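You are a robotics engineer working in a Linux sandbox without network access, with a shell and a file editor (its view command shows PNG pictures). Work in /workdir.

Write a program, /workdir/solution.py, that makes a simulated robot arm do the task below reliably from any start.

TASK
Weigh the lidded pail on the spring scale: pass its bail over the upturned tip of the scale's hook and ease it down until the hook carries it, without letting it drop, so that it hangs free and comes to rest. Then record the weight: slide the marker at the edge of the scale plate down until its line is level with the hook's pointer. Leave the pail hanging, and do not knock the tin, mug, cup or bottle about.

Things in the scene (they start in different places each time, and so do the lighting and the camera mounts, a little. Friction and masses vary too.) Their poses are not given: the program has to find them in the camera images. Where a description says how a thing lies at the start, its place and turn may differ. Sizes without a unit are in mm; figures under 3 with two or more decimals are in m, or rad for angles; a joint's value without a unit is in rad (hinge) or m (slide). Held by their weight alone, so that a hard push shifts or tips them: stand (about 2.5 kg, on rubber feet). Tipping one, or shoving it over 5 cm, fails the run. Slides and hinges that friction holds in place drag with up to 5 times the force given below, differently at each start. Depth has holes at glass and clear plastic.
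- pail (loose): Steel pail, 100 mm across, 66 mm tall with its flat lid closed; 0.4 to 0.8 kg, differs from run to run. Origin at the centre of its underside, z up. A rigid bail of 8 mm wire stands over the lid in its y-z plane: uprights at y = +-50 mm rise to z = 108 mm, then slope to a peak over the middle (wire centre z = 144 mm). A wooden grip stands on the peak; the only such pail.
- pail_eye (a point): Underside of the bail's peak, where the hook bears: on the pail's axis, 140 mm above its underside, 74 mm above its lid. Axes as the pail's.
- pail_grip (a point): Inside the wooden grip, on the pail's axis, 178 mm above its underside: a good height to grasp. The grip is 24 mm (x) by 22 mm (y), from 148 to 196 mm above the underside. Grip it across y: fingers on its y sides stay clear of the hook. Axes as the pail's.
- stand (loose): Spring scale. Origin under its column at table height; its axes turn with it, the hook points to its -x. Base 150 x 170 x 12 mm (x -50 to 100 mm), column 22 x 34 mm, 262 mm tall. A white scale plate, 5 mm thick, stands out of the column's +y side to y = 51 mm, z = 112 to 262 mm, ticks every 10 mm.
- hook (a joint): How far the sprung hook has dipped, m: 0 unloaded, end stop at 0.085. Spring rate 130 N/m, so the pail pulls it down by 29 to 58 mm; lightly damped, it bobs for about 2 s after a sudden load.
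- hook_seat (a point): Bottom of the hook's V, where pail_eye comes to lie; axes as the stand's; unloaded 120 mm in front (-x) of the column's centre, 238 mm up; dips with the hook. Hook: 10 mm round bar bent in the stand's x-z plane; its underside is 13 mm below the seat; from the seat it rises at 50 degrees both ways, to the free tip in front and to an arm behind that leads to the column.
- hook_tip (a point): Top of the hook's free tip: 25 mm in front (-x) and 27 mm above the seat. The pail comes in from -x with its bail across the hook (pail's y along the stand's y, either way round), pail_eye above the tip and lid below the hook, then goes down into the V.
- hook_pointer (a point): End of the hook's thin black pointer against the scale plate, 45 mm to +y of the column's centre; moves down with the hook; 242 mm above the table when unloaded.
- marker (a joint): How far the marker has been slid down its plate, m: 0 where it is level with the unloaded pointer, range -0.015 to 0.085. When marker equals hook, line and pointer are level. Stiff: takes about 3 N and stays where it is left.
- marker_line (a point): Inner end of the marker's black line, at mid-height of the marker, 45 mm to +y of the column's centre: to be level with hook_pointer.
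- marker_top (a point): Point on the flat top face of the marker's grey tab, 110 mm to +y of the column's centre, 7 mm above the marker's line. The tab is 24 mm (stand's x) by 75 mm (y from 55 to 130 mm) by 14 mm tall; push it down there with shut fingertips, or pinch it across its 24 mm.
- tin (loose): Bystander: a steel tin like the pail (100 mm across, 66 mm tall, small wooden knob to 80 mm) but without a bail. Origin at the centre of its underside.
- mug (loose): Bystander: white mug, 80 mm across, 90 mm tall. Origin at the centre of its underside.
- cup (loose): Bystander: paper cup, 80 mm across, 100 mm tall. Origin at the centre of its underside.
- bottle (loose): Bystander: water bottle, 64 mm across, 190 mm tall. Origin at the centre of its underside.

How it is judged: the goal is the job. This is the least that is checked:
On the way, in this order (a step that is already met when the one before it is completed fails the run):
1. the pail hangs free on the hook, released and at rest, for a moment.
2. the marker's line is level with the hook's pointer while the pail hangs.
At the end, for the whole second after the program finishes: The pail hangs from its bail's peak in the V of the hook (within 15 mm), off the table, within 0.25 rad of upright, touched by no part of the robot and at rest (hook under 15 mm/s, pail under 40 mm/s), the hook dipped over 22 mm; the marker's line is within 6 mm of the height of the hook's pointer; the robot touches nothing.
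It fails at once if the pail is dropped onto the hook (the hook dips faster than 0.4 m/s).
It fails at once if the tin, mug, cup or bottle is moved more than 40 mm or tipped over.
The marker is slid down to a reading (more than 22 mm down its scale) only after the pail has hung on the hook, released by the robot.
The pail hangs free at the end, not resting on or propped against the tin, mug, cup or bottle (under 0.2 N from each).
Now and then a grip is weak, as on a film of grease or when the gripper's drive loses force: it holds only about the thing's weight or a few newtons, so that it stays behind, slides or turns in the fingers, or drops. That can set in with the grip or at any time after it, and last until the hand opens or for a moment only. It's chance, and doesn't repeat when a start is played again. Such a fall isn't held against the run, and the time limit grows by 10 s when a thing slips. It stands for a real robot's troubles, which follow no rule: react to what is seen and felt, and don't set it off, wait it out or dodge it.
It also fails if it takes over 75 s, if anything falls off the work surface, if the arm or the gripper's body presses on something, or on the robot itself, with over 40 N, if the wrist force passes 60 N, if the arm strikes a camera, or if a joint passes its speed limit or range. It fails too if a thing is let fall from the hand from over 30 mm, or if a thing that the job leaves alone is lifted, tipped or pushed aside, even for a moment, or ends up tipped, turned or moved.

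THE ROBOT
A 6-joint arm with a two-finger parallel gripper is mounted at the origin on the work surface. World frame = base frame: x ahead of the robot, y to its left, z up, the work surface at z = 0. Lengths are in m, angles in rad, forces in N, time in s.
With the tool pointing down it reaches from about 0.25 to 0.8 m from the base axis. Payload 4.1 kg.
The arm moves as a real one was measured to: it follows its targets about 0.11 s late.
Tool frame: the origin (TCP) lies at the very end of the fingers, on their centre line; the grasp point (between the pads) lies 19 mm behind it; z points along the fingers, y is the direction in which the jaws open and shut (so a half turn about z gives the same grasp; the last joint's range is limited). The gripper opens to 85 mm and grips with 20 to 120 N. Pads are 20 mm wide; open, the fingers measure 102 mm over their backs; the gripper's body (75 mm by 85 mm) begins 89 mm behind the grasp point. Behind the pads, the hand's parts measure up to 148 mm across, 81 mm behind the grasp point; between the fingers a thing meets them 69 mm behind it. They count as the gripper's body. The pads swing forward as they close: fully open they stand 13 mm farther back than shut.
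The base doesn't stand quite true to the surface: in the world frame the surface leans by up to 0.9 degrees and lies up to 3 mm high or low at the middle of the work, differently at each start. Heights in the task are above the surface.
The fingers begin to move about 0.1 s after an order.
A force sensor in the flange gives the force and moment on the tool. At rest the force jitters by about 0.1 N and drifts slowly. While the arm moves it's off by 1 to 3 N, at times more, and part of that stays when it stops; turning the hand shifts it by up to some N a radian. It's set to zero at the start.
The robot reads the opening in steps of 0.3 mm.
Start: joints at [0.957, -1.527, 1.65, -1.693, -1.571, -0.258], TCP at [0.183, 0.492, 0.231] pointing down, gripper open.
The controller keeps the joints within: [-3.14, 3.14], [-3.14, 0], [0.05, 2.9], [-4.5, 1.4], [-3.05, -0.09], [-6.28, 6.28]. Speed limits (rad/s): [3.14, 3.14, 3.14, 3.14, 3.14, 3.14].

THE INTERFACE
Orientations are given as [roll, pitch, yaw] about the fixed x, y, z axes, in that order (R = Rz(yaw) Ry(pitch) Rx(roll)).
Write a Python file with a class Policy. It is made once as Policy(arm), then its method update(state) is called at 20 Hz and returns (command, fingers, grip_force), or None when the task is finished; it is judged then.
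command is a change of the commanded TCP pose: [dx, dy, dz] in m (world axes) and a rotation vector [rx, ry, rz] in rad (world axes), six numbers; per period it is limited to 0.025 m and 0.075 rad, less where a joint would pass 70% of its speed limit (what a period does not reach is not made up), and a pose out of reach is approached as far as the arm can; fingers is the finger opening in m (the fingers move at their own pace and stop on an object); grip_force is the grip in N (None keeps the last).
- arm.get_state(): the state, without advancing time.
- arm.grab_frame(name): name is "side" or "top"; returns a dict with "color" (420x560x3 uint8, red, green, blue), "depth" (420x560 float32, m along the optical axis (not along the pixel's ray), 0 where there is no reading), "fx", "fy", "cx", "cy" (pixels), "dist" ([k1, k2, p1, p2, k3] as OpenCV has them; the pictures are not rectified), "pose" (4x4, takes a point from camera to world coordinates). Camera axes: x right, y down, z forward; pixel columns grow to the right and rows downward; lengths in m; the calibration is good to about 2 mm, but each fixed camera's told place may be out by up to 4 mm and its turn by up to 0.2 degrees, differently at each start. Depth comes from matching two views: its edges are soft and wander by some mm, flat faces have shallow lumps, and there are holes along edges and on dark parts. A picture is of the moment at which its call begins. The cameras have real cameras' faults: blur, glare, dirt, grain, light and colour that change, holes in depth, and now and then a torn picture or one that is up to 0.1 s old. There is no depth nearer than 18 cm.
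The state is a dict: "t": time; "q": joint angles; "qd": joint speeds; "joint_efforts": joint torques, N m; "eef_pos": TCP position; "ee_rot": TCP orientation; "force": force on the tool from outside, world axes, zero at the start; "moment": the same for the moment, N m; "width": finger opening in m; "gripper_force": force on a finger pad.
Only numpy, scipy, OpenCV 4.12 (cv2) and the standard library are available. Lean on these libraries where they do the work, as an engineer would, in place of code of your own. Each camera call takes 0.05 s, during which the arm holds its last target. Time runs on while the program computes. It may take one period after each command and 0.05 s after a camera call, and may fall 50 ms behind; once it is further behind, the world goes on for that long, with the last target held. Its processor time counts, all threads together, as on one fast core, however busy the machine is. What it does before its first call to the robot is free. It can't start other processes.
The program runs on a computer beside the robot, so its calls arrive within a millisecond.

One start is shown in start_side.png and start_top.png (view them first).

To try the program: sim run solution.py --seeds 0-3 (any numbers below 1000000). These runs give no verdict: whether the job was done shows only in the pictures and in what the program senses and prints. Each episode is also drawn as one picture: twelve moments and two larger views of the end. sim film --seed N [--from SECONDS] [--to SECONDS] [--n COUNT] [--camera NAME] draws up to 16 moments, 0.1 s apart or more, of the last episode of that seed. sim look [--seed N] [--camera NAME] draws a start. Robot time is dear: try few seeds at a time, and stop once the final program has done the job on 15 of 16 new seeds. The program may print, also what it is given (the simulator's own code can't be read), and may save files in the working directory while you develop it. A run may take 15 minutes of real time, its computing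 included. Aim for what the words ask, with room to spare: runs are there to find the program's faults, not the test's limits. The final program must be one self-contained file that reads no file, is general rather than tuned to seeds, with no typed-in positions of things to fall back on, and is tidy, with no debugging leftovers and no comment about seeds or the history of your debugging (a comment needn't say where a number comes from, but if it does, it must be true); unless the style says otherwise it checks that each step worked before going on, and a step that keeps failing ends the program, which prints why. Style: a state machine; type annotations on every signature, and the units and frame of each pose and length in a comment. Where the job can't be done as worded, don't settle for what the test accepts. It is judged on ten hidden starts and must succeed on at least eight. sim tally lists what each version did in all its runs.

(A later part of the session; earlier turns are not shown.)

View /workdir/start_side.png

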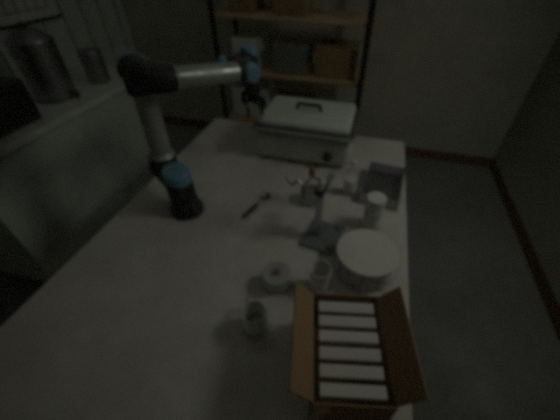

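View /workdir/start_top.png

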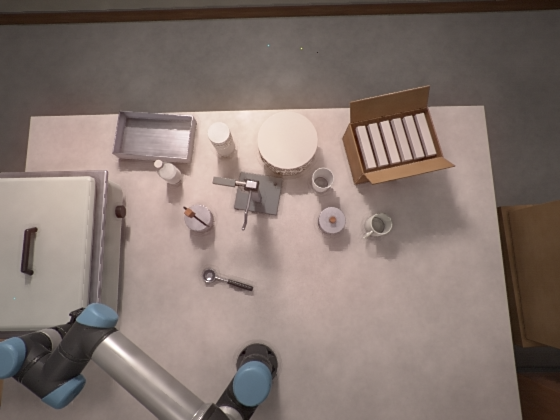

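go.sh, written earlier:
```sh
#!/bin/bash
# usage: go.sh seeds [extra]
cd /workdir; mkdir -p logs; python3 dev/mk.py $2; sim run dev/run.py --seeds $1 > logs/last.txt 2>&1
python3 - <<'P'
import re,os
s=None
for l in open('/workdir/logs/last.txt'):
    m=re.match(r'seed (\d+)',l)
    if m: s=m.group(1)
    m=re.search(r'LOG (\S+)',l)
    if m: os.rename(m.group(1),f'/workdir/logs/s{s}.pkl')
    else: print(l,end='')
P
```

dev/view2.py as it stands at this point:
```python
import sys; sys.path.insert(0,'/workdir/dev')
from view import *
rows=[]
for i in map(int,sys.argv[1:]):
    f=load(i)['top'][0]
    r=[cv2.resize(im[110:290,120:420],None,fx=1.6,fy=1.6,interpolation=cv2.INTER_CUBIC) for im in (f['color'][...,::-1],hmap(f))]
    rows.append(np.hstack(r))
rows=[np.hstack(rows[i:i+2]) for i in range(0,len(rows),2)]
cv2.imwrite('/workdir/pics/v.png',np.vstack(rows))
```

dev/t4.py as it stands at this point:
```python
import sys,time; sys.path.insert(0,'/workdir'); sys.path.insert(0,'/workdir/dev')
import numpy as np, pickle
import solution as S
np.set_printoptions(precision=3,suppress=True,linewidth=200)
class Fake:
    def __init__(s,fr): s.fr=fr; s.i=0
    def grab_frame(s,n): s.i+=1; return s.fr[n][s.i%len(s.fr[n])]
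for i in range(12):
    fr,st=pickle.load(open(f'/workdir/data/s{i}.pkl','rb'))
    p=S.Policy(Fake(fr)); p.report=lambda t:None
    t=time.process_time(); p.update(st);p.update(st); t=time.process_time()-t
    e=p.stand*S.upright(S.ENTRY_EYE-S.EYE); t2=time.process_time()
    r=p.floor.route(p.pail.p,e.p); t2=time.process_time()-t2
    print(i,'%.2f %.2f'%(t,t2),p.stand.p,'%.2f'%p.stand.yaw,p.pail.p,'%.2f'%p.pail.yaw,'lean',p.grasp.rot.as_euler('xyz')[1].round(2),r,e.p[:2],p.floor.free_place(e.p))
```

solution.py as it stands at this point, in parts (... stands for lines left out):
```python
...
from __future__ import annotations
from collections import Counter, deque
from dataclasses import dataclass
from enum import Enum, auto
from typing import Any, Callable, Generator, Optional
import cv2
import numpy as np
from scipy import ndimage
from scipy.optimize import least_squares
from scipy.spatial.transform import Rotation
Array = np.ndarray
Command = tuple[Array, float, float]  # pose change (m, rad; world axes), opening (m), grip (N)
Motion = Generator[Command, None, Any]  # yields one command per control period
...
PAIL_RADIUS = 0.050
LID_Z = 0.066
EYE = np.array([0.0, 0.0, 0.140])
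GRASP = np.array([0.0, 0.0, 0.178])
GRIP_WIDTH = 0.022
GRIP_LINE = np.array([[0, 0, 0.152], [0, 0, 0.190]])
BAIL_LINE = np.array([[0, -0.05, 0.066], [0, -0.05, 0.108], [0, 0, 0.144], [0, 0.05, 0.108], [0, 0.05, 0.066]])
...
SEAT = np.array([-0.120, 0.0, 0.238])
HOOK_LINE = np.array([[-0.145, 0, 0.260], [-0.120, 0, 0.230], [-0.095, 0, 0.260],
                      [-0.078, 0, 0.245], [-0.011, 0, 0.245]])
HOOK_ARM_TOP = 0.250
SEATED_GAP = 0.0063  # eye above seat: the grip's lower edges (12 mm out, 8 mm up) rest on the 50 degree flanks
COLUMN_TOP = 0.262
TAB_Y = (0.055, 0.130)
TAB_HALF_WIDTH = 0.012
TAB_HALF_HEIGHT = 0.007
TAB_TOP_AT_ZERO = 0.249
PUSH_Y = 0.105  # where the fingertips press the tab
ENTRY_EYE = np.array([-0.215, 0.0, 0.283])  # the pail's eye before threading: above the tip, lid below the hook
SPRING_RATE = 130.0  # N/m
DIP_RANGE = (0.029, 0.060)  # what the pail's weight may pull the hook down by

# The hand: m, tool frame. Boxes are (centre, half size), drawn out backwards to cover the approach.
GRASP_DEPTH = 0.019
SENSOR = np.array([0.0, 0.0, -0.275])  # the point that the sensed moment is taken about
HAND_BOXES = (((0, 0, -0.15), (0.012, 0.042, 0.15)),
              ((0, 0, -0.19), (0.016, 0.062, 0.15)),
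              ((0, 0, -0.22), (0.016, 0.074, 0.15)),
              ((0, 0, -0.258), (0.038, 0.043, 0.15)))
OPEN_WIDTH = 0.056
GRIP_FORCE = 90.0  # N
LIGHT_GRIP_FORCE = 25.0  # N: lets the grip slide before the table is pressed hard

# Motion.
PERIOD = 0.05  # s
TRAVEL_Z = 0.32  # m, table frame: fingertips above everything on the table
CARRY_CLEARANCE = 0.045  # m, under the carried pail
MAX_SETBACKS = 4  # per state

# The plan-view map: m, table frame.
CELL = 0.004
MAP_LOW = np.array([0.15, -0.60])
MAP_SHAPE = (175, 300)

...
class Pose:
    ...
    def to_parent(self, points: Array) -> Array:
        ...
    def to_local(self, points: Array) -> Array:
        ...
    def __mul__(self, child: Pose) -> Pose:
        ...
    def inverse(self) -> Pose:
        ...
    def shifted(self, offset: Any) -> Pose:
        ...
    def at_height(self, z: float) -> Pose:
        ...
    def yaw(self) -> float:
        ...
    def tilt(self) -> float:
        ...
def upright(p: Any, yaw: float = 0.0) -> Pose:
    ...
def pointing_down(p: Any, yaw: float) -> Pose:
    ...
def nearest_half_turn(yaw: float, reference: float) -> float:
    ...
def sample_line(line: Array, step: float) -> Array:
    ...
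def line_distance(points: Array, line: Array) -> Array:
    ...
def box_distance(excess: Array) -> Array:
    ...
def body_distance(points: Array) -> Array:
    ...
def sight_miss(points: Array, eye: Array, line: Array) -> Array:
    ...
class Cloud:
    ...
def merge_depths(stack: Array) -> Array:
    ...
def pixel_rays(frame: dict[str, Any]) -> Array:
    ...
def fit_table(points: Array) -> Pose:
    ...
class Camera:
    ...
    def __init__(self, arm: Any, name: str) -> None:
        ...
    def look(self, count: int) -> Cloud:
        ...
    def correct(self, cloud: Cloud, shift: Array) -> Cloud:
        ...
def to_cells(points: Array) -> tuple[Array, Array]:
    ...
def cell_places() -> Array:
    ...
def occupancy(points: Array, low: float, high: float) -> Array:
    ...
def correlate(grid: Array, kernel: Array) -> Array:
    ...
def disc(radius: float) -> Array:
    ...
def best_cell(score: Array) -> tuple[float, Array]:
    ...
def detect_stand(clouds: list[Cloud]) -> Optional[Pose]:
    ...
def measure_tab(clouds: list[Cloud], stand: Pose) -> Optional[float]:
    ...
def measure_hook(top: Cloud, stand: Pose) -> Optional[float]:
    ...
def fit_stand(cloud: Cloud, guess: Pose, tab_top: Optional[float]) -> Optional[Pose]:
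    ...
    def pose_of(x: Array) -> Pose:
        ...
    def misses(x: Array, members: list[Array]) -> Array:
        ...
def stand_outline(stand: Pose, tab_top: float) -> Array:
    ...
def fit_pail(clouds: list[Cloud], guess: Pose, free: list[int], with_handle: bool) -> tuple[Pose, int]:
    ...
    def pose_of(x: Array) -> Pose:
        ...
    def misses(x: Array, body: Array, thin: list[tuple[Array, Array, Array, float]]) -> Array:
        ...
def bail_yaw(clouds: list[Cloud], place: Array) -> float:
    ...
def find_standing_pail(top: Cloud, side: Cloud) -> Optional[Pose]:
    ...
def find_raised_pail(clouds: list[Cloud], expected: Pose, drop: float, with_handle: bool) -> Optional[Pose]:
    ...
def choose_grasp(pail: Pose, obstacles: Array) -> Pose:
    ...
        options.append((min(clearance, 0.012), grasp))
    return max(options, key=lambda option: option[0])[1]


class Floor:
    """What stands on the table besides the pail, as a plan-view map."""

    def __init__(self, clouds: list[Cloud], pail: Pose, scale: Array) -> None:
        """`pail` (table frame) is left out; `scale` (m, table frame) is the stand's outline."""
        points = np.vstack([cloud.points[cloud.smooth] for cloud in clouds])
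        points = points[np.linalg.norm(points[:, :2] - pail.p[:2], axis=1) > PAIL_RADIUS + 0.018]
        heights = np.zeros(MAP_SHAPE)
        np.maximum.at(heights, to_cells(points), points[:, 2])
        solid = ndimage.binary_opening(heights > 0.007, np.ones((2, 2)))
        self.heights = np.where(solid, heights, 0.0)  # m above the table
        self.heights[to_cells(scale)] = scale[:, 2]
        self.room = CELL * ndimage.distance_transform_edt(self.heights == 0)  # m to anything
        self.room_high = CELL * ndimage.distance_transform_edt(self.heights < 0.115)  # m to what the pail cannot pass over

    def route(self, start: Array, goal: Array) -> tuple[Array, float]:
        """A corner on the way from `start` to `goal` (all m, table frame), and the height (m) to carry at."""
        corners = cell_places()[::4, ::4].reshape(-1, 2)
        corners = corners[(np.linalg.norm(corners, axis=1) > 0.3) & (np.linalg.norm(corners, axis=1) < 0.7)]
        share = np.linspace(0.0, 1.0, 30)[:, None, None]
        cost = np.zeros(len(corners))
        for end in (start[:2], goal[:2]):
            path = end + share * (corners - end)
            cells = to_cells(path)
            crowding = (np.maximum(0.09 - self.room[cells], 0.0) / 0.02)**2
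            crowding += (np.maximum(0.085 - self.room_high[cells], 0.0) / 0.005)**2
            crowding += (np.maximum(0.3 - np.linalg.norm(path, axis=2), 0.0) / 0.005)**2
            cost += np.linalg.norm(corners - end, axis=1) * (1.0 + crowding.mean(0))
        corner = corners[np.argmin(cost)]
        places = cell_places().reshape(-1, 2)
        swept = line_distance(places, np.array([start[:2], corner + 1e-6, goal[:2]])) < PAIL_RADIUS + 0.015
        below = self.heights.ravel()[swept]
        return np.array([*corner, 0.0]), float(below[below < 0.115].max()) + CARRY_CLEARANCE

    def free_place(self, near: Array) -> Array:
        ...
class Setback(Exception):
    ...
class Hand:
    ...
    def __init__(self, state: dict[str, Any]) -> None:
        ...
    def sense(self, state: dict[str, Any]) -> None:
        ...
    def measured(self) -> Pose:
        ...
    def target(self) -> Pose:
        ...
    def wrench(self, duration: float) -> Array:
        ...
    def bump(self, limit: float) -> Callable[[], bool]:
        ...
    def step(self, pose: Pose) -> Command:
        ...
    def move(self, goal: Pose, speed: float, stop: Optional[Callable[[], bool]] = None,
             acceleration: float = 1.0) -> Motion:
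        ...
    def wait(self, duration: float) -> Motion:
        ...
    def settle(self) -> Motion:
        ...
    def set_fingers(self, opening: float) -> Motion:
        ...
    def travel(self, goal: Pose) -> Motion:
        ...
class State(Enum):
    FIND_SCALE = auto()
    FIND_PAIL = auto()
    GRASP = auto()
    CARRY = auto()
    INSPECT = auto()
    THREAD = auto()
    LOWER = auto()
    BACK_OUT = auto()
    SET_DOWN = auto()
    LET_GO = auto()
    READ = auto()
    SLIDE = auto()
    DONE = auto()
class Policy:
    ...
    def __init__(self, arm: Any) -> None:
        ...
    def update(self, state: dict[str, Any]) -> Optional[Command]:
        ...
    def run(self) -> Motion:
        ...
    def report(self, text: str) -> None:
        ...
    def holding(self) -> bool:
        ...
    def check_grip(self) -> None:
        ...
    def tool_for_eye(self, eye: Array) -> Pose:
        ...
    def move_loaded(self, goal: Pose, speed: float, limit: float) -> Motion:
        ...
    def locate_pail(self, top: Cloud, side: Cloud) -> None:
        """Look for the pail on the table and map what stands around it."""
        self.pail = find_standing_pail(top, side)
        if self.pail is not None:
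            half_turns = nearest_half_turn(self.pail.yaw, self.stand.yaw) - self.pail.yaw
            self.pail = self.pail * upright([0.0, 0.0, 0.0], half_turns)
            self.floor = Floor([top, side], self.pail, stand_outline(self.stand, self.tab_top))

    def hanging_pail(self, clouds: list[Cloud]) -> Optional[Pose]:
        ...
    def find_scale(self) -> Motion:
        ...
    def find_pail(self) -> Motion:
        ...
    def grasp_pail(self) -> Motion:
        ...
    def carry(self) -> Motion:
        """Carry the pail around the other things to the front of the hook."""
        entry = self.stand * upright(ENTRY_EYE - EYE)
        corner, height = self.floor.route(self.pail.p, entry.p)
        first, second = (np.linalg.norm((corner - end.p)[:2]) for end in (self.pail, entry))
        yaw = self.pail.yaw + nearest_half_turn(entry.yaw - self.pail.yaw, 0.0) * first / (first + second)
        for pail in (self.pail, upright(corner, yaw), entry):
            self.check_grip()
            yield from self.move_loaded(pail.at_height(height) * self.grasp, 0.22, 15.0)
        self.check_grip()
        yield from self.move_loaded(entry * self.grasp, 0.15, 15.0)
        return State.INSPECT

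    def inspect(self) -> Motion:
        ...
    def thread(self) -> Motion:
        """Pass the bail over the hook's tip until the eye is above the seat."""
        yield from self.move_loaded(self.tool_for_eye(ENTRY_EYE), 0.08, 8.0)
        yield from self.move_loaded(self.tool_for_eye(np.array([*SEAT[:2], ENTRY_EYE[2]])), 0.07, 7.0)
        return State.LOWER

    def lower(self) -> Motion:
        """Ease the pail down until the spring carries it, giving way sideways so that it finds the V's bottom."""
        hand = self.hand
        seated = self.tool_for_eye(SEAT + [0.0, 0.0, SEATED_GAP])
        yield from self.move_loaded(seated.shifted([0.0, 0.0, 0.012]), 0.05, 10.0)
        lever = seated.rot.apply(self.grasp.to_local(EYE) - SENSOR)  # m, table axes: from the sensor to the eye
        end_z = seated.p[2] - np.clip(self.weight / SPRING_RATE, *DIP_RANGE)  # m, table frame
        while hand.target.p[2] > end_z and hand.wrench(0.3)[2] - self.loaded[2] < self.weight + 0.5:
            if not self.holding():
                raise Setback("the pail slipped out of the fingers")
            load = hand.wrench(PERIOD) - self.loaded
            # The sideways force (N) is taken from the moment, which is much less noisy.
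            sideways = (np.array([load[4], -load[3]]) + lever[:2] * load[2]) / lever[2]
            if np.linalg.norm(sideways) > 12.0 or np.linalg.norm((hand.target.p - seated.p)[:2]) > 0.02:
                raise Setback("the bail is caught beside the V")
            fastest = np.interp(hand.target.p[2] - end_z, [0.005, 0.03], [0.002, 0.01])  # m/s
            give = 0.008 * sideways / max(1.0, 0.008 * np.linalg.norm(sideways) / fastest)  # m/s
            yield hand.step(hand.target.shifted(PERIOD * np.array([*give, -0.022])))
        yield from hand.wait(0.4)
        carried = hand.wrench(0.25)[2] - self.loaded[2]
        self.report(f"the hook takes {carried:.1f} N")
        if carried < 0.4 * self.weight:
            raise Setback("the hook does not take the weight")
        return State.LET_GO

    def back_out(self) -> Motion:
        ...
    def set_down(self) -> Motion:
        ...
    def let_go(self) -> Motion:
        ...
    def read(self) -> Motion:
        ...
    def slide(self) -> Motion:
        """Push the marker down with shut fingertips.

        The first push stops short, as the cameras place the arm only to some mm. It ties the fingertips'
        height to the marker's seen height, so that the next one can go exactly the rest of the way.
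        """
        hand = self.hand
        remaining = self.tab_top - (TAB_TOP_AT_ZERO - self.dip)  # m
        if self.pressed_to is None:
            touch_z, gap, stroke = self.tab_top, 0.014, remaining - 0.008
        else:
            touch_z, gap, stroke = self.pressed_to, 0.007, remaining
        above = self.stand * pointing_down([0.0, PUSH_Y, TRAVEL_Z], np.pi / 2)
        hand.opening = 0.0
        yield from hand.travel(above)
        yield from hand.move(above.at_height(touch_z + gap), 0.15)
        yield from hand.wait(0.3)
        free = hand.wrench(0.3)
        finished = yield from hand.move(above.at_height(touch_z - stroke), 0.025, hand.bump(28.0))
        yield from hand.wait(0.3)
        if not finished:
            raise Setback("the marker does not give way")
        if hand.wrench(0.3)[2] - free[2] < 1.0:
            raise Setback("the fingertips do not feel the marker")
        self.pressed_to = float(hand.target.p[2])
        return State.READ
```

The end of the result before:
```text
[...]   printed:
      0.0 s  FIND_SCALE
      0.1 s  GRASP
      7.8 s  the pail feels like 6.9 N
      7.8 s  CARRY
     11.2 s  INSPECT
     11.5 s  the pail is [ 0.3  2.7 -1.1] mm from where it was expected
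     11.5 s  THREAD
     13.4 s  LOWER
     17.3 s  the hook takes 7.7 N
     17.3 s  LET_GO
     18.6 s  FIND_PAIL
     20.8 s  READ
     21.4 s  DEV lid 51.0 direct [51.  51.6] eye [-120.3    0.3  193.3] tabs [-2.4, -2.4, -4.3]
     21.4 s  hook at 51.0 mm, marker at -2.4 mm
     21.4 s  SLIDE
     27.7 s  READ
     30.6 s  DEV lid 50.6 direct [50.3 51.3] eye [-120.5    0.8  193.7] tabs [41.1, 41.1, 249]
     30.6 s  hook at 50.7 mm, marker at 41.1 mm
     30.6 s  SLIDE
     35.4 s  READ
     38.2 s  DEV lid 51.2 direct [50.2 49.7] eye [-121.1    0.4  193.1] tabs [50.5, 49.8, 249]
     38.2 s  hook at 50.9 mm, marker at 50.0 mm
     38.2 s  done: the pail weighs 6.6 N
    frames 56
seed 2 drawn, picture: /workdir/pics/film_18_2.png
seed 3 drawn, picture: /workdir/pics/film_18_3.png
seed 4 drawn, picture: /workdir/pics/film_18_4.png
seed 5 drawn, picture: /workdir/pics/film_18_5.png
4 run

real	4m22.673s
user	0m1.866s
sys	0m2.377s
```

```bash
cd /workdir; python3 dev/plot.py 3:5:20 4:5:28
```

View /workdir/pics/v.png

View /workdir/pics/film_18_4.png

```text
static err mm [0.07782504 0.07382273 0.24994767] [0.17502125 0.14036048 0.6687914 ]
static err mm [0.0706795  0.034976   0.14756814] [0.19686586 0.05862852 0.45564263]
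```

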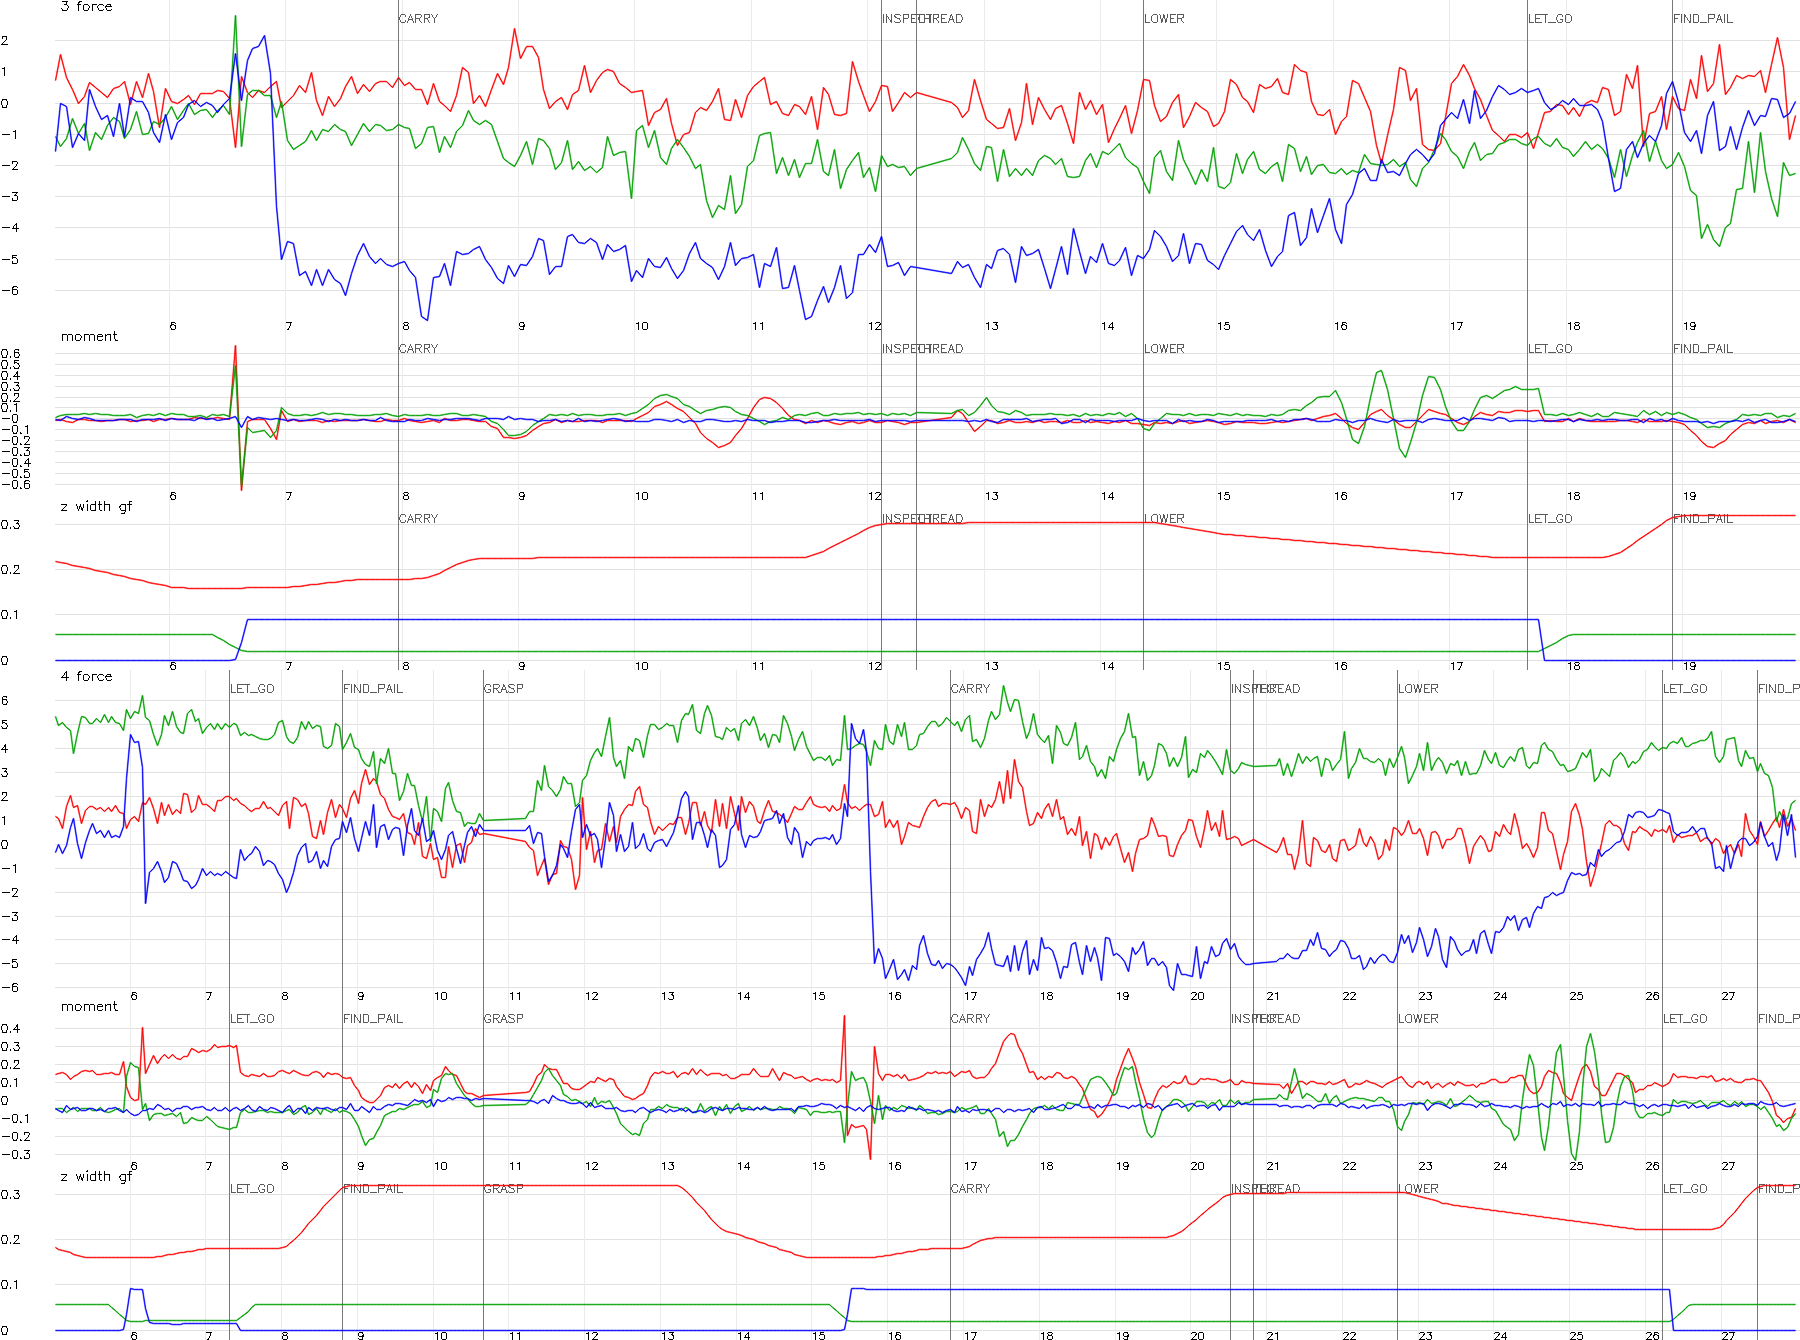

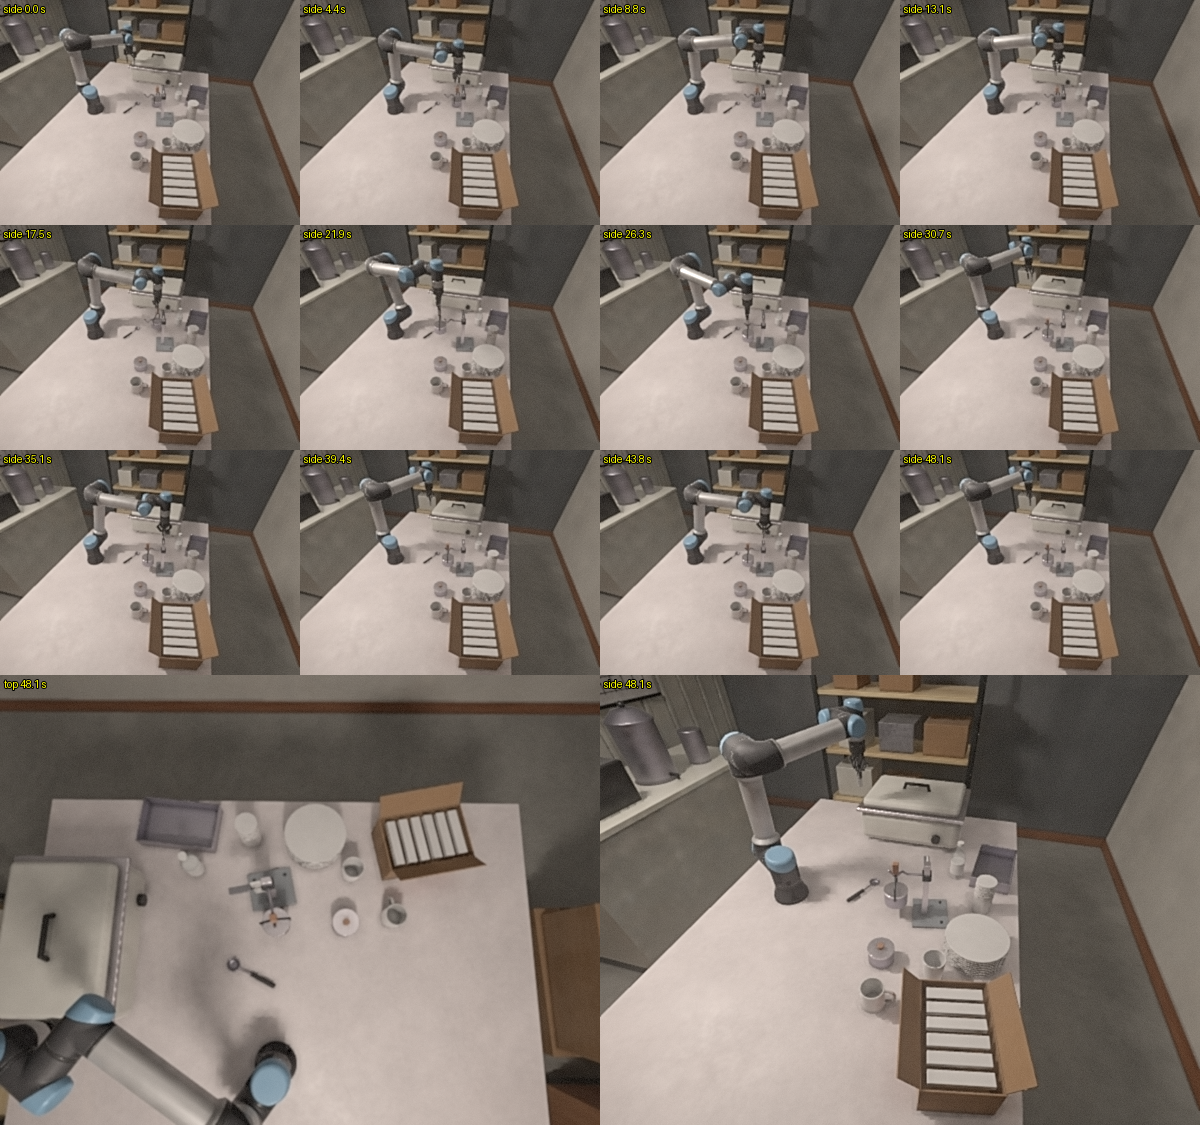

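```bash
cd /workdir; python3 - <<'E'
s=open('solution.py').read()
def rep(a,b,n=1):
    global s
    assert s.count(a)==n,(a,s.count(a))
    s=s.replace(a,b)
rep('''        """Carry the pail around the other things to the front of the hook."""
        entry = self.stand * upright(ENTRY_EYE - EYE)
        corner, height = self.floor.route(self.pail.p, entry.p)
        first, second = (np.linalg.norm((corner - end.p)[:2]) for end in (self.pail, entry))
        yaw = self.pail.yaw + nearest_half_turn(entry.yaw - self.pail.yaw, 0.0) * first / (first + second)
        for pail in (self.pail, upright(corner, yaw), entry):
            self.check_grip()
            yield from self.move_loaded(pail.at_height(height) * self.grasp, 0.22, 15.0)
        self.check_grip()
        yield from self.move_loaded(entry * self.grasp, 0.15, 15.0)
        return State.INSPECT
''','''        """Carry the pail around the other things to a free place before the hook, and raise it there."""
        entry = self.stand * upright(ENTRY_EYE - EYE)
        goal = Pose(self.floor.free_place(entry.p), entry.rot)
        corner, height = self.floor.route(self.pail.p, goal.p)
        first, second = (np.linalg.norm((corner - end.p)[:2]) + 1e-6 for end in (self.pail, goal))
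        yaw = self.pail.yaw + (goal.yaw - self.pail.yaw) * first / (first + second)
        for pail in (self.pail.at_height(height), upright(corner, yaw).at_height(height),
                     goal.at_height(height), goal.at_height(entry.p[2])):
            self.check_grip()
            yield from self.move_loaded(pail * self.grasp, 0.22, 15.0)
        return State.INSPECT
''')
rep('''        yield from self.move_loaded(self.tool_for_eye(ENTRY_EYE), 0.08, 8.0)
        yield from self.move_loaded(self.tool_for_eye(np.array([*SEAT[:2], ENTRY_EYE[2]])), 0.07, 7.0)
''','''        eye = self.stand.to_local(self.hand.target.to_parent(self.grasp.to_local(EYE)))  # m, stand frame
        clear_of_tip = np.array([min(eye[0], ENTRY_EYE[0] + 0.025), eye[1], ENTRY_EYE[2]])
        for waypoint in (clear_of_tip, ENTRY_EYE):
            yield from self.move_loaded(self.tool_for_eye(waypoint), 0.15, 10.0)
        yield from self.move_loaded(self.tool_for_eye(np.array([*SEAT[:2], ENTRY_EYE[2]])), 0.07, 7.0)
''')
rep("ENTRY_EYE = np.array([-0.215, 0.0, 0.283])","ENTRY_EYE = np.array([-0.205, 0.0, 0.283])")
rep('''            fastest = np.interp(hand.target.p[2] - end_z, [0.005, 0.03], [0.002, 0.01])  # m/s
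            give = 0.008 * sideways / max(1.0, 0.008 * np.linalg.norm(sideways) / fastest)  # m/s
''','''            fastest = np.interp(hand.target.p[2] - end_z, [0.005, 0.03], [0.002, 0.01])  # m/s
            give = COMPLIANCE * sideways / max(1.0, COMPLIANCE * np.linalg.norm(sideways) / fastest)  # m/s
''')
rep("MAX_SETBACKS = 4","COMPLIANCE = 0.006  # m/s per N: how the hand gives way sideways on the hook\nMAX_SETBACKS = 4")
rep('''        if self.pressed_to is None:
            touch_z, gap, stroke = self.tab_top, 0.014, remaining - 0.008
        else:
            touch_z, gap, stroke = self.pressed_to, 0.007, remaining
''','''        pressed_to, self.pressed_to = self.pressed_to, None
        if pressed_to is None:
            touch_z, gap, stroke = self.tab_top, 0.014, remaining - 0.008
        elif pressed_to > self.tab_top - 0.012:
            touch_z, gap, stroke = pressed_to, 0.007, remaining
        else:
            raise Setback("the marker did not follow the fingertips")
''')
rep('''        free = hand.wrench(0.3)
''','')
rep('''        if hand.wrench(0.3)[2] - free[2] < 1.0:
            raise Setback("the fingertips do not feel the marker")
''','')
open('solution.py','w').write(s)
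E
cat > dev/t8.py <<'E'
import sys,time; sys.path.insert(0,'/workdir'); sys.path.insert(0,'/workdir/dev')
import numpy as np, pickle, cv2
import solution as S
class Fake:
    def __init__(s,fr): s.fr=fr; s.i=0
    def grab_frame(s,n): s.i+=1; return s.fr[n][s.i%len(s.fr[n])]
ims=[]
for i in range(12):
    fr,st=pickle.load(open(f'/workdir/data/s{i}.pkl','rb'))
    p=S.Policy(Fake(fr)); p.report=lambda t:None
    p.update(st);p.update(st)
    e=p.stand*S.upright(S.ENTRY_EYE-S.EYE); g=p.floor.free_place(e.p)
    c,h=p.floor.route(p.pail.p,g)
    im=cv2.applyColorMap((np.clip(p.floor.heights/0.3,0,1)*255).astype(np.uint8),cv2.COLORMAP_TURBO); im[p.floor.heights==0]=255
    im=cv2.resize(im,None,fx=2,fy=2,interpolation=0)
    px=lambda q:tuple((((q[:2]-S.MAP_LOW)/S.CELL+.5)*2)[::-1].astype(int).tolist())
    for a,b in ((p.pail.p,c),(c,g),(g,e.p)): cv2.line(im,px(a),px(b),(255,0,255))
    for q in (p.pail.p,g): cv2.circle(im,px(q),25,(255,0,255))
    im=im[::-1,::-1].copy(); cv2.putText(im,'%d h=%.3f'%(i,h),(250,340),0,.6,(0,0,0)); ims.append(im)
    q=np.vstack([p.top.look(4).points]); q=q[(q[:,0]>.25)&(q[:,1]>.4)&(q[:,2]<.4)]; print(i,np.percentile(q[:,2],99.8).round(3),p.stand.to_local(g).round(3))
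cv2.imwrite('/workdir/pics/v.png',np.vstack([np.hstack(ims[k:k+3]) for k in range(0,12,3)]))
E
python3 dev/t8.py
```

View /workdir/pics/v.png

```text
0 0.249 [-0.231  0.     0.   ]
1 0.249 [-0.208 -0.059  0.   ]
2 0.342 [-0.211 -0.056  0.   ]
3 0.368 [-0.209 -0.06   0.   ]
4 0.249 [-0.231 -0.002  0.   ]
5 0.266 [-0.23  -0.002  0.   ]
6 0.249 [-0.231 -0.009  0.   ]
7 0.249 [-0.231  0.004  0.   ]
8 0.249 [-0.227 -0.033  0.   ]
9 0.25 [-0.207 -0.061  0.   ]
10 0.248 [-0.233 -0.015  0.   ]
11 0.25 [-0.166 -0.083  0.   ]
```

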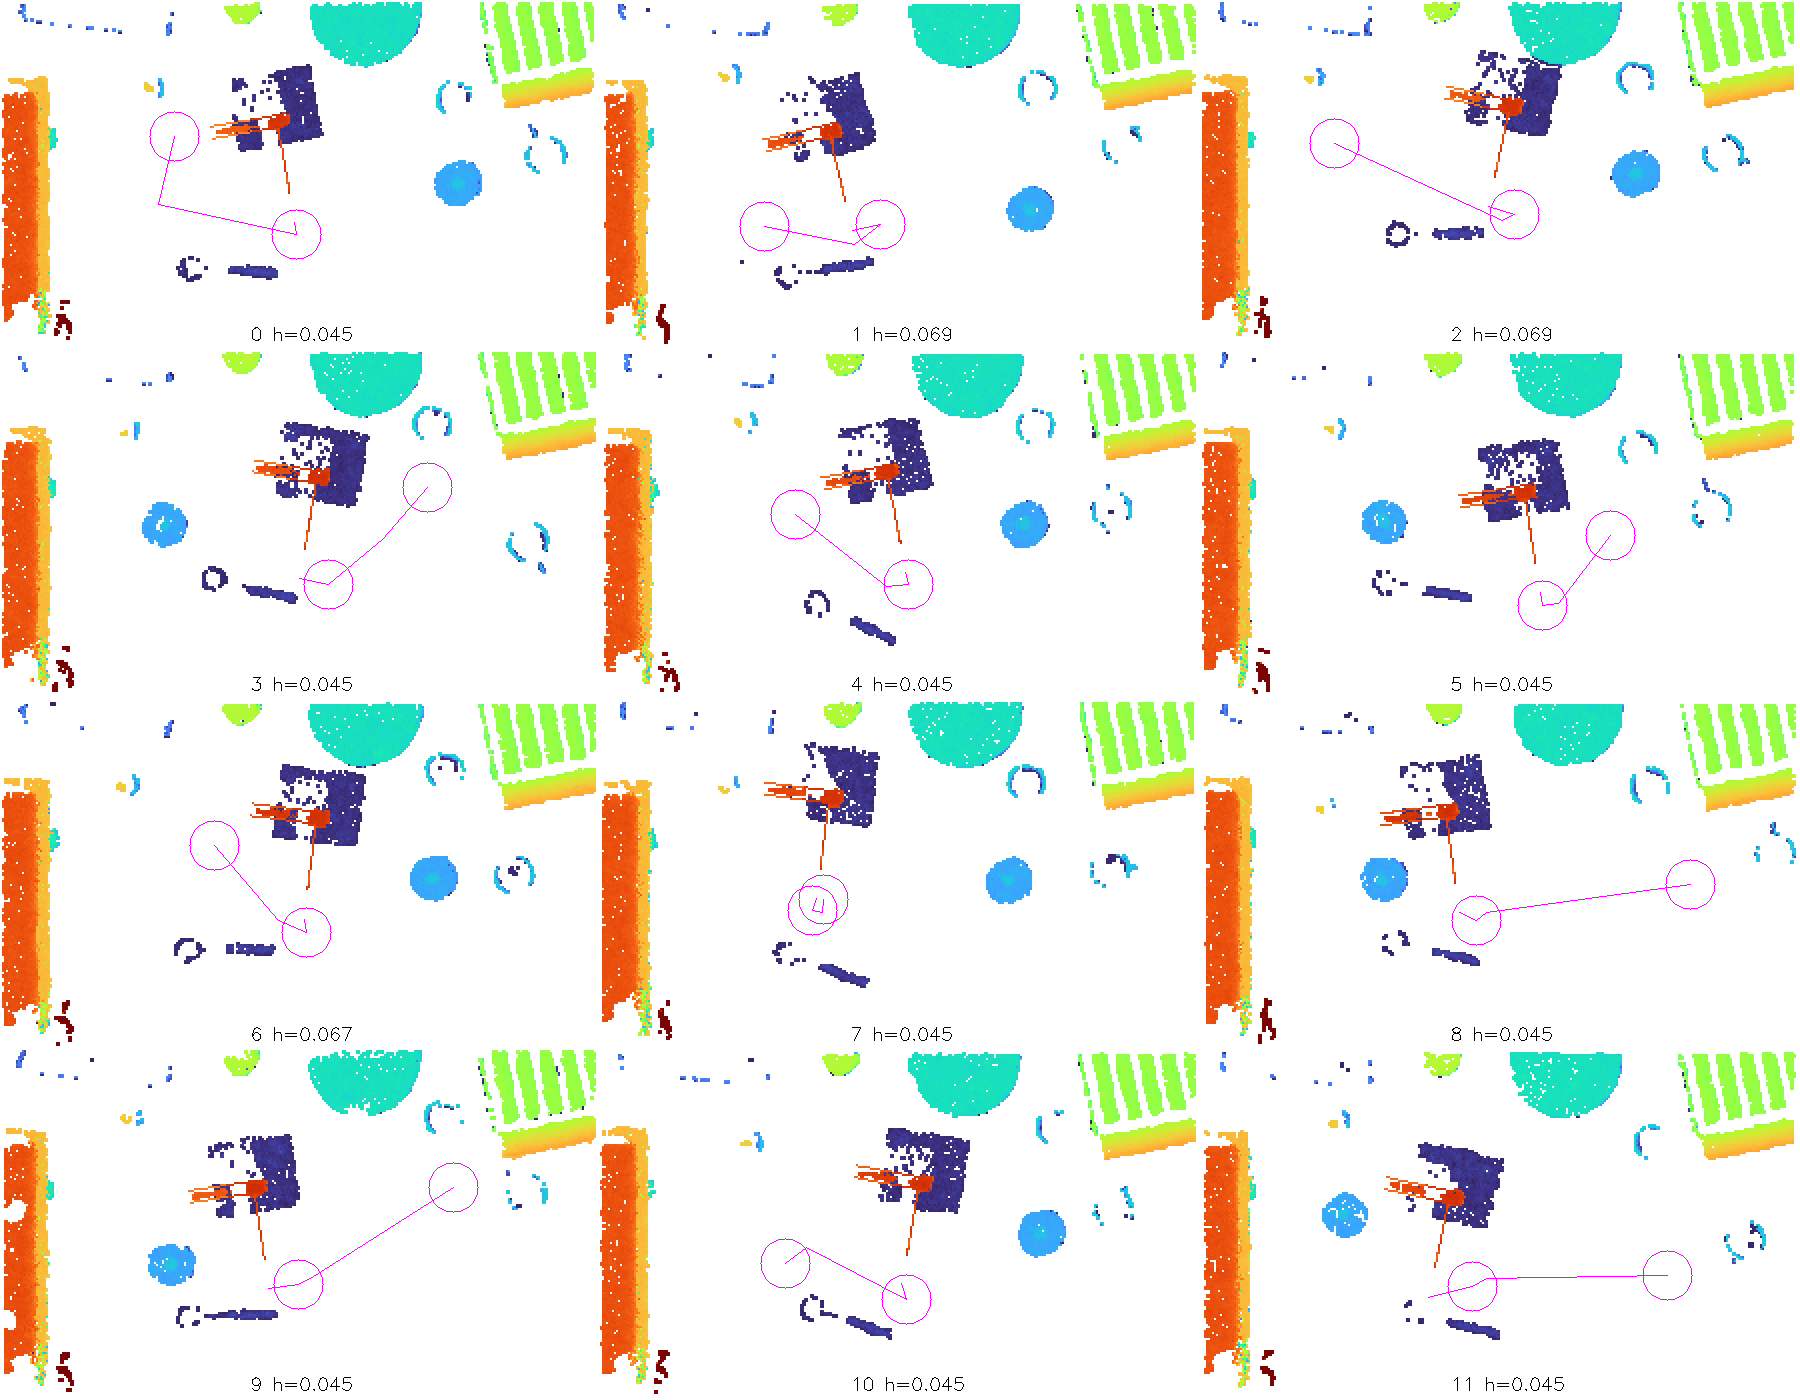

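```bash
cd /workdir; python3 - <<'E'
s=open('solution.py').read()
def rep(a,b,n=1):
    global s
    assert s.count(a)==n,(a,s.count(a))
    s=s.replace(a,b)
rep("def __init__(self, clouds: list[Cloud], pail: Pose, scale: Array)","def __init__(self, top: Cloud, side: Cloud, pail: Pose, scale: Array)")
rep('''        points = np.vstack([cloud.points[cloud.smooth] for cloud in clouds])
        points = points[np.linalg''','''        rims = (top.points[:, 2] > 0.04) & (top.points[:, 2] < PASS_OVER_Z)  # thin, so never smooth
        points = np.vstack([top.points[top.smooth | rims], side.points[side.smooth]])
        points = points[np.linalg''')
rep("self.heights < 0.115)  # m to what the pail cannot pass over","self.heights < PASS_OVER_Z)  # m to anything high")
rep("below < 0.115","below < PASS_OVER_Z")
rep("COMPLIANCE = 0.006","PASS_OVER_Z = 0.115  # m, table frame: the pail goes around higher things, never over them\nCOMPLIANCE = 0.006")
rep("Floor([top, side], self.pail","Floor(top, side, self.pail")
open('solution.py','w').write(s)
E
python3 dev/t8.py >/dev/null
cat > dev/inject.py <<'E'
_Q=Policy
class Policy(_Q):
    """dev only: fault chosen by where the stand is (seeds 6-9)"""
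    def __init__(s,arm):
        super().__init__(arm); s.done=False; s.until=0; s.st=''; s.t0=0; s.mode=None
    def report(s,text):
        super().report(text)
        if text.isupper() and ' ' not in text: s.st=text; s.t0=s.hand.state['t']
    def update(s,st):
        if s.mode is None and s.stand is not None:
            K={'slid':(0.612,-0.035),'high':(0.654,0.139),'carry':(0.626,0.107),'thread':(0.574,0.09)}
            s.mode=min(K,key=lambda k:np.linalg.norm(s.stand.p[:2]-K[k])); print('MODE',s.mode)
        if s.mode=='slid' and not s.done and s.st=='CARRY':
            pass
        out=super().update(st)
        if out is None: return out
        t=st['t']
        if not s.done and s.mode:
            eye=s.stand.to_local((s.hand.table.inverse()*s.hand.measured()).p)
            if s.mode=='carry' and s.st=='CARRY' and t-s.t0>1.8: s.done=True; s.until=t+0.35
            if s.mode=='high' and s.st=='CARRY' and eye[2]>0.29: s.done=True; s.until=t+0.35
            if s.mode=='thread' and s.st=='THREAD' and eye[0]>-0.165: s.done=True; s.until=t+0.35
            if s.done: print('INJECT',t,eye)
        if t<s.until: return out[0],0.028,out[2]
        return out
    def grasp_pail(s):
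        if s.stand is not None and abs(s.stand.p[1]+0.035)<0.02 and not s.done:
            s.done=True; real=s.pail; s.pail=real.shifted([0,0,0.018]); r=yield from super().grasp_pail()
            s.pail=real; return r
        return (yield from super().grasp_pail())
E
time dev/go.sh 6-9 dev/inject.py
```

```text
seed 6: ran (48.96 s, 0.61 s of it while the program computed)
  peaks (forces smoothed over 0.04 s; joint_speed as a share of its limit): {'wrist_N': 11.51, 'joint_speed': 0.47}
  printed:
      0.0 s  FIND_SCALE
      0.1 s  GRASP
    MODE slid
      5.9 s  GRASP failed: the pail is not between the fingers
      5.9 s  LET_GO
      7.4 s  FIND_PAIL
      9.4 s  GRASP
     15.6 s  the pail feels like 6.3 N
     15.6 s  CARRY
     19.2 s  INSPECT
     19.5 s  the pail is [ 0.1  1.2 -1.8] mm from where it was expected
     19.5 s  THREAD
     21.7 s  LOWER
     25.4 s  the hook takes 7.0 N
     25.4 s  LET_GO
     26.7 s  FIND_PAIL
     28.9 s  READ
     29.5 s  DEV lid 47.9 direct [46.8 47.4] eye [-118.6    0.   196.4] tabs [-10.8, -10.6, -9.9]
     29.5 s  hook at 47.7 mm, marker at -10.7 mm
     29.5 s  SLIDE
     36.0 s  READ
     38.9 s  DEV lid 48.2 direct [48.2 47.3] eye [-118.9    0.4  196.1] tabs [36.1, 36.0, 249]
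     38.9 s  hook at 48.1 mm, marker at 36.1 mm
     38.9 s  SLIDE
     44.0 s  READ
     47.0 s  DEV lid 48.1 direct [47.  46.9] eye [-1.187e+02 -1.000e-01  1.962e+02] tabs [48.7, 47.6, 249]
     47.0 s  hook at 47.8 mm, marker at 47.9 mm
     47.0 s  done: the pail weighs 6.2 N
    frames 63
seed 7: ran (49.44 s, 0.69 s of it while the program computed)
  peaks (forces smoothed over 0.04 s; joint_speed as a share of its limit): {'wrist_N': 8.5, 'joint_speed': 0.45}
  printed:
      0.0 s  FIND_SCALE
      0.1 s  GRASP
    MODE high
      7.0 s  the pail feels like 6.1 N
      7.0 s  CARRY
    INJECT 9.2 [-0.23066935  0.00488391  0.29030821]
      9.3 s  INSPECT
      9.7 s  INSPECT failed: the pail is not to be seen under the hand
      9.7 s  SET_DOWN
     10.1 s  LET_GO
     11.0 s  FIND_PAIL
     12.7 s  GRASP
     18.7 s  the pail feels like 6.1 N
     18.7 s  CARRY
     21.1 s  INSPECT
     21.4 s  the pail is [-2.1  0.5 -1.1] mm from where it was expected
     21.4 s  THREAD
     23.6 s  LOWER
     27.3 s  the hook takes 6.2 N
     27.3 s  LET_GO
     28.6 s  FIND_PAIL
     30.5 s  READ
     31.1 s  DEV lid 44.4 direct [46.4 43.8] eye [-118.2    0.3  199.9] tabs [-2.5, -1.8, 249]
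     31.1 s  hook at 44.6 mm, marker at -2.0 mm
     31.1 s  SLIDE
     37.1 s  READ
     39.9 s  DEV lid 44.3 direct [45.9 45.9] eye [-118.7    0.9  200. ] tabs [36.1, 35.6, 249]
     39.9 s  hook at 44.7 mm, marker at 35.9 mm
     39.9 s  SLIDE
     44.6 s  READ
     47.4 s  DEV lid 44.4 direct [45.9 46.2] eye [-118.8    0.3  199.9] tabs [43.9, 44.6, 249]
     47.4 s  hook at 44.8 mm, marker at 44.3 mm
     47.4 s  done: the pail weighs 5.8 N
    frames 68
seed 8: ran (51.28 s, 0.48 s of it while the program computed)
  peaks (forces smoothed over 0.04 s; joint_speed as a share of its limit): {'wrist_N': 8.08, 'joint_speed': 0.49}
  printed:
      0.0 s  FIND_SCALE
      0.1 s  GRASP
    MODE carry
      8.1 s  the pail feels like 5.5 N
      8.1 s  CARRY
    INJECT 9.8833 [-0.21304622 -0.24735379  0.20364056]
     10.1 s  CARRY failed: the pail slipped out of the fingers
     10.1 s  SET_DOWN
     10.3 s  LET_GO
     11.5 s  FIND_PAIL
     13.8 s  GRASP
     20.2 s  the pail feels like 5.7 N
     20.2 s  CARRY
     23.1 s  INSPECT
     23.4 s  the pail is [-1.3  1.8 -1.6] mm from where it was expected
     23.4 s  THREAD
     25.7 s  LOWER
     29.3 s  the hook takes 6.2 N
     29.3 s  LET_GO
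     30.5 s  FIND_PAIL
     32.5 s  READ
     33.2 s  DEV lid 42.7 direct [42.1 42.2] eye [-119.4    1.1  201.6] tabs [-10.7, -10.4, 249]
     33.2 s  hook at 42.6 mm, marker at -10.5 mm
     33.2 s  SLIDE
     39.3 s  READ
     41.9 s  DEV lid 42.8 direct [42.2 40.8] eye [-119.6    0.8  201.5] tabs [32.3, 32.7, 249]
     41.9 s  hook at 42.4 mm, marker at 32.4 mm
     41.9 s  SLIDE
     46.6 s  READ
     49.3 s  DEV lid 42.9 direct [43.4 42. ] eye [-119.4    1.   201.4] tabs [42.7, 42.1, 249]
     49.3 s  hook at 42.8 mm, marker at 42.5 mm
     49.3 s  done: the pail weighs 5.6 N
    frames 63
seed 9: stopped at 75.00 s: out of time (75.0 s, 0.59 s of it while the program computed)
  peaks (forces smoothed over 0.04 s; joint_speed as a share of its limit): {'wrist_N': 45.22, 'joint_speed': 0.58}
  printed:
      0.0 s  FIND_SCALE
      0.1 s  GRASP
    MODE thread
      7.9 s  the pail feels like 7.1 N
      7.9 s  CARRY
     11.9 s  INSPECT
     12.2 s  the pail is [ 3.8  3.4 -2.4] mm from where it was expected
     12.2 s  THREAD
    INJECT 14.1333 [-0.1617626  -0.00336702  0.30392007]
     14.3 s  THREAD failed: the pail slipped out of the fingers
     14.3 s  BACK_OUT
     14.5 s  LET_GO
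     15.2 s  FIND_PAIL
     17.1 s  GRASP
     23.4 s  the pail feels like 7.4 N
     23.4 s  CARRY
     23.8 s  CARRY failed: the pail ran into something
     23.8 s  SET_DOWN
     26.2 s  LET_GO
     27.8 s  FIND_PAIL
     29.9 s  GRASP
     34.0 s  GRASP failed: the fingers met something on the way down
     34.0 s  LET_GO
     35.4 s  FIND_PAIL
     37.5 s  GRASP
     43.8 s  the pail feels like 12.0 N
     43.8 s  CARRY
     46.5 s  INSPECT
     46.8 s  the pail is [ 1.2  2.6 -2.1] mm from where it was expected
     46.8 s  THREAD
     49.2 s  LOWER
     53.5 s  the hook takes -0.6 N
     53.5 s  LOWER failed: the hook does not take the weight
     53.5 s  BACK_OUT
     57.1 s  INSPECT
     57.4 s  the pail is [ 0.1  0.2 -0.1] mm from where it was expected
     57.4 s  THREAD
     59.2 s  LOWER
     63.5 s  the hook takes 0.3 N
     63.5 s  LOWER failed: the hook does not take the weight
     63.5 s  BACK_OUT
     67.1 s  INSPECT
     67.4 s  the pail is [-0.6 -0.5  0.9] mm from where it was expected
     67.4 s  THREAD
     69.2 s  LOWER
    frames 52
     73.5 s  the hook takes 0.1 N
     73.5 s  LOWER failed: the hook does not take the weight
     73.5 s  BACK_OUT
seed 6 drawn, picture: /workdir/pics/film_22_6.png
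seed 7 drawn, picture: /workdir/pics/film_22_7.png
seed 8 drawn, picture: /workdir/pics/film_22_8.png
seed 9 drawn, picture: /workdir/pics/film_22_9.png
4 run

real	5m39.504s
user	0m1.949s
sys	0m1.951s
```

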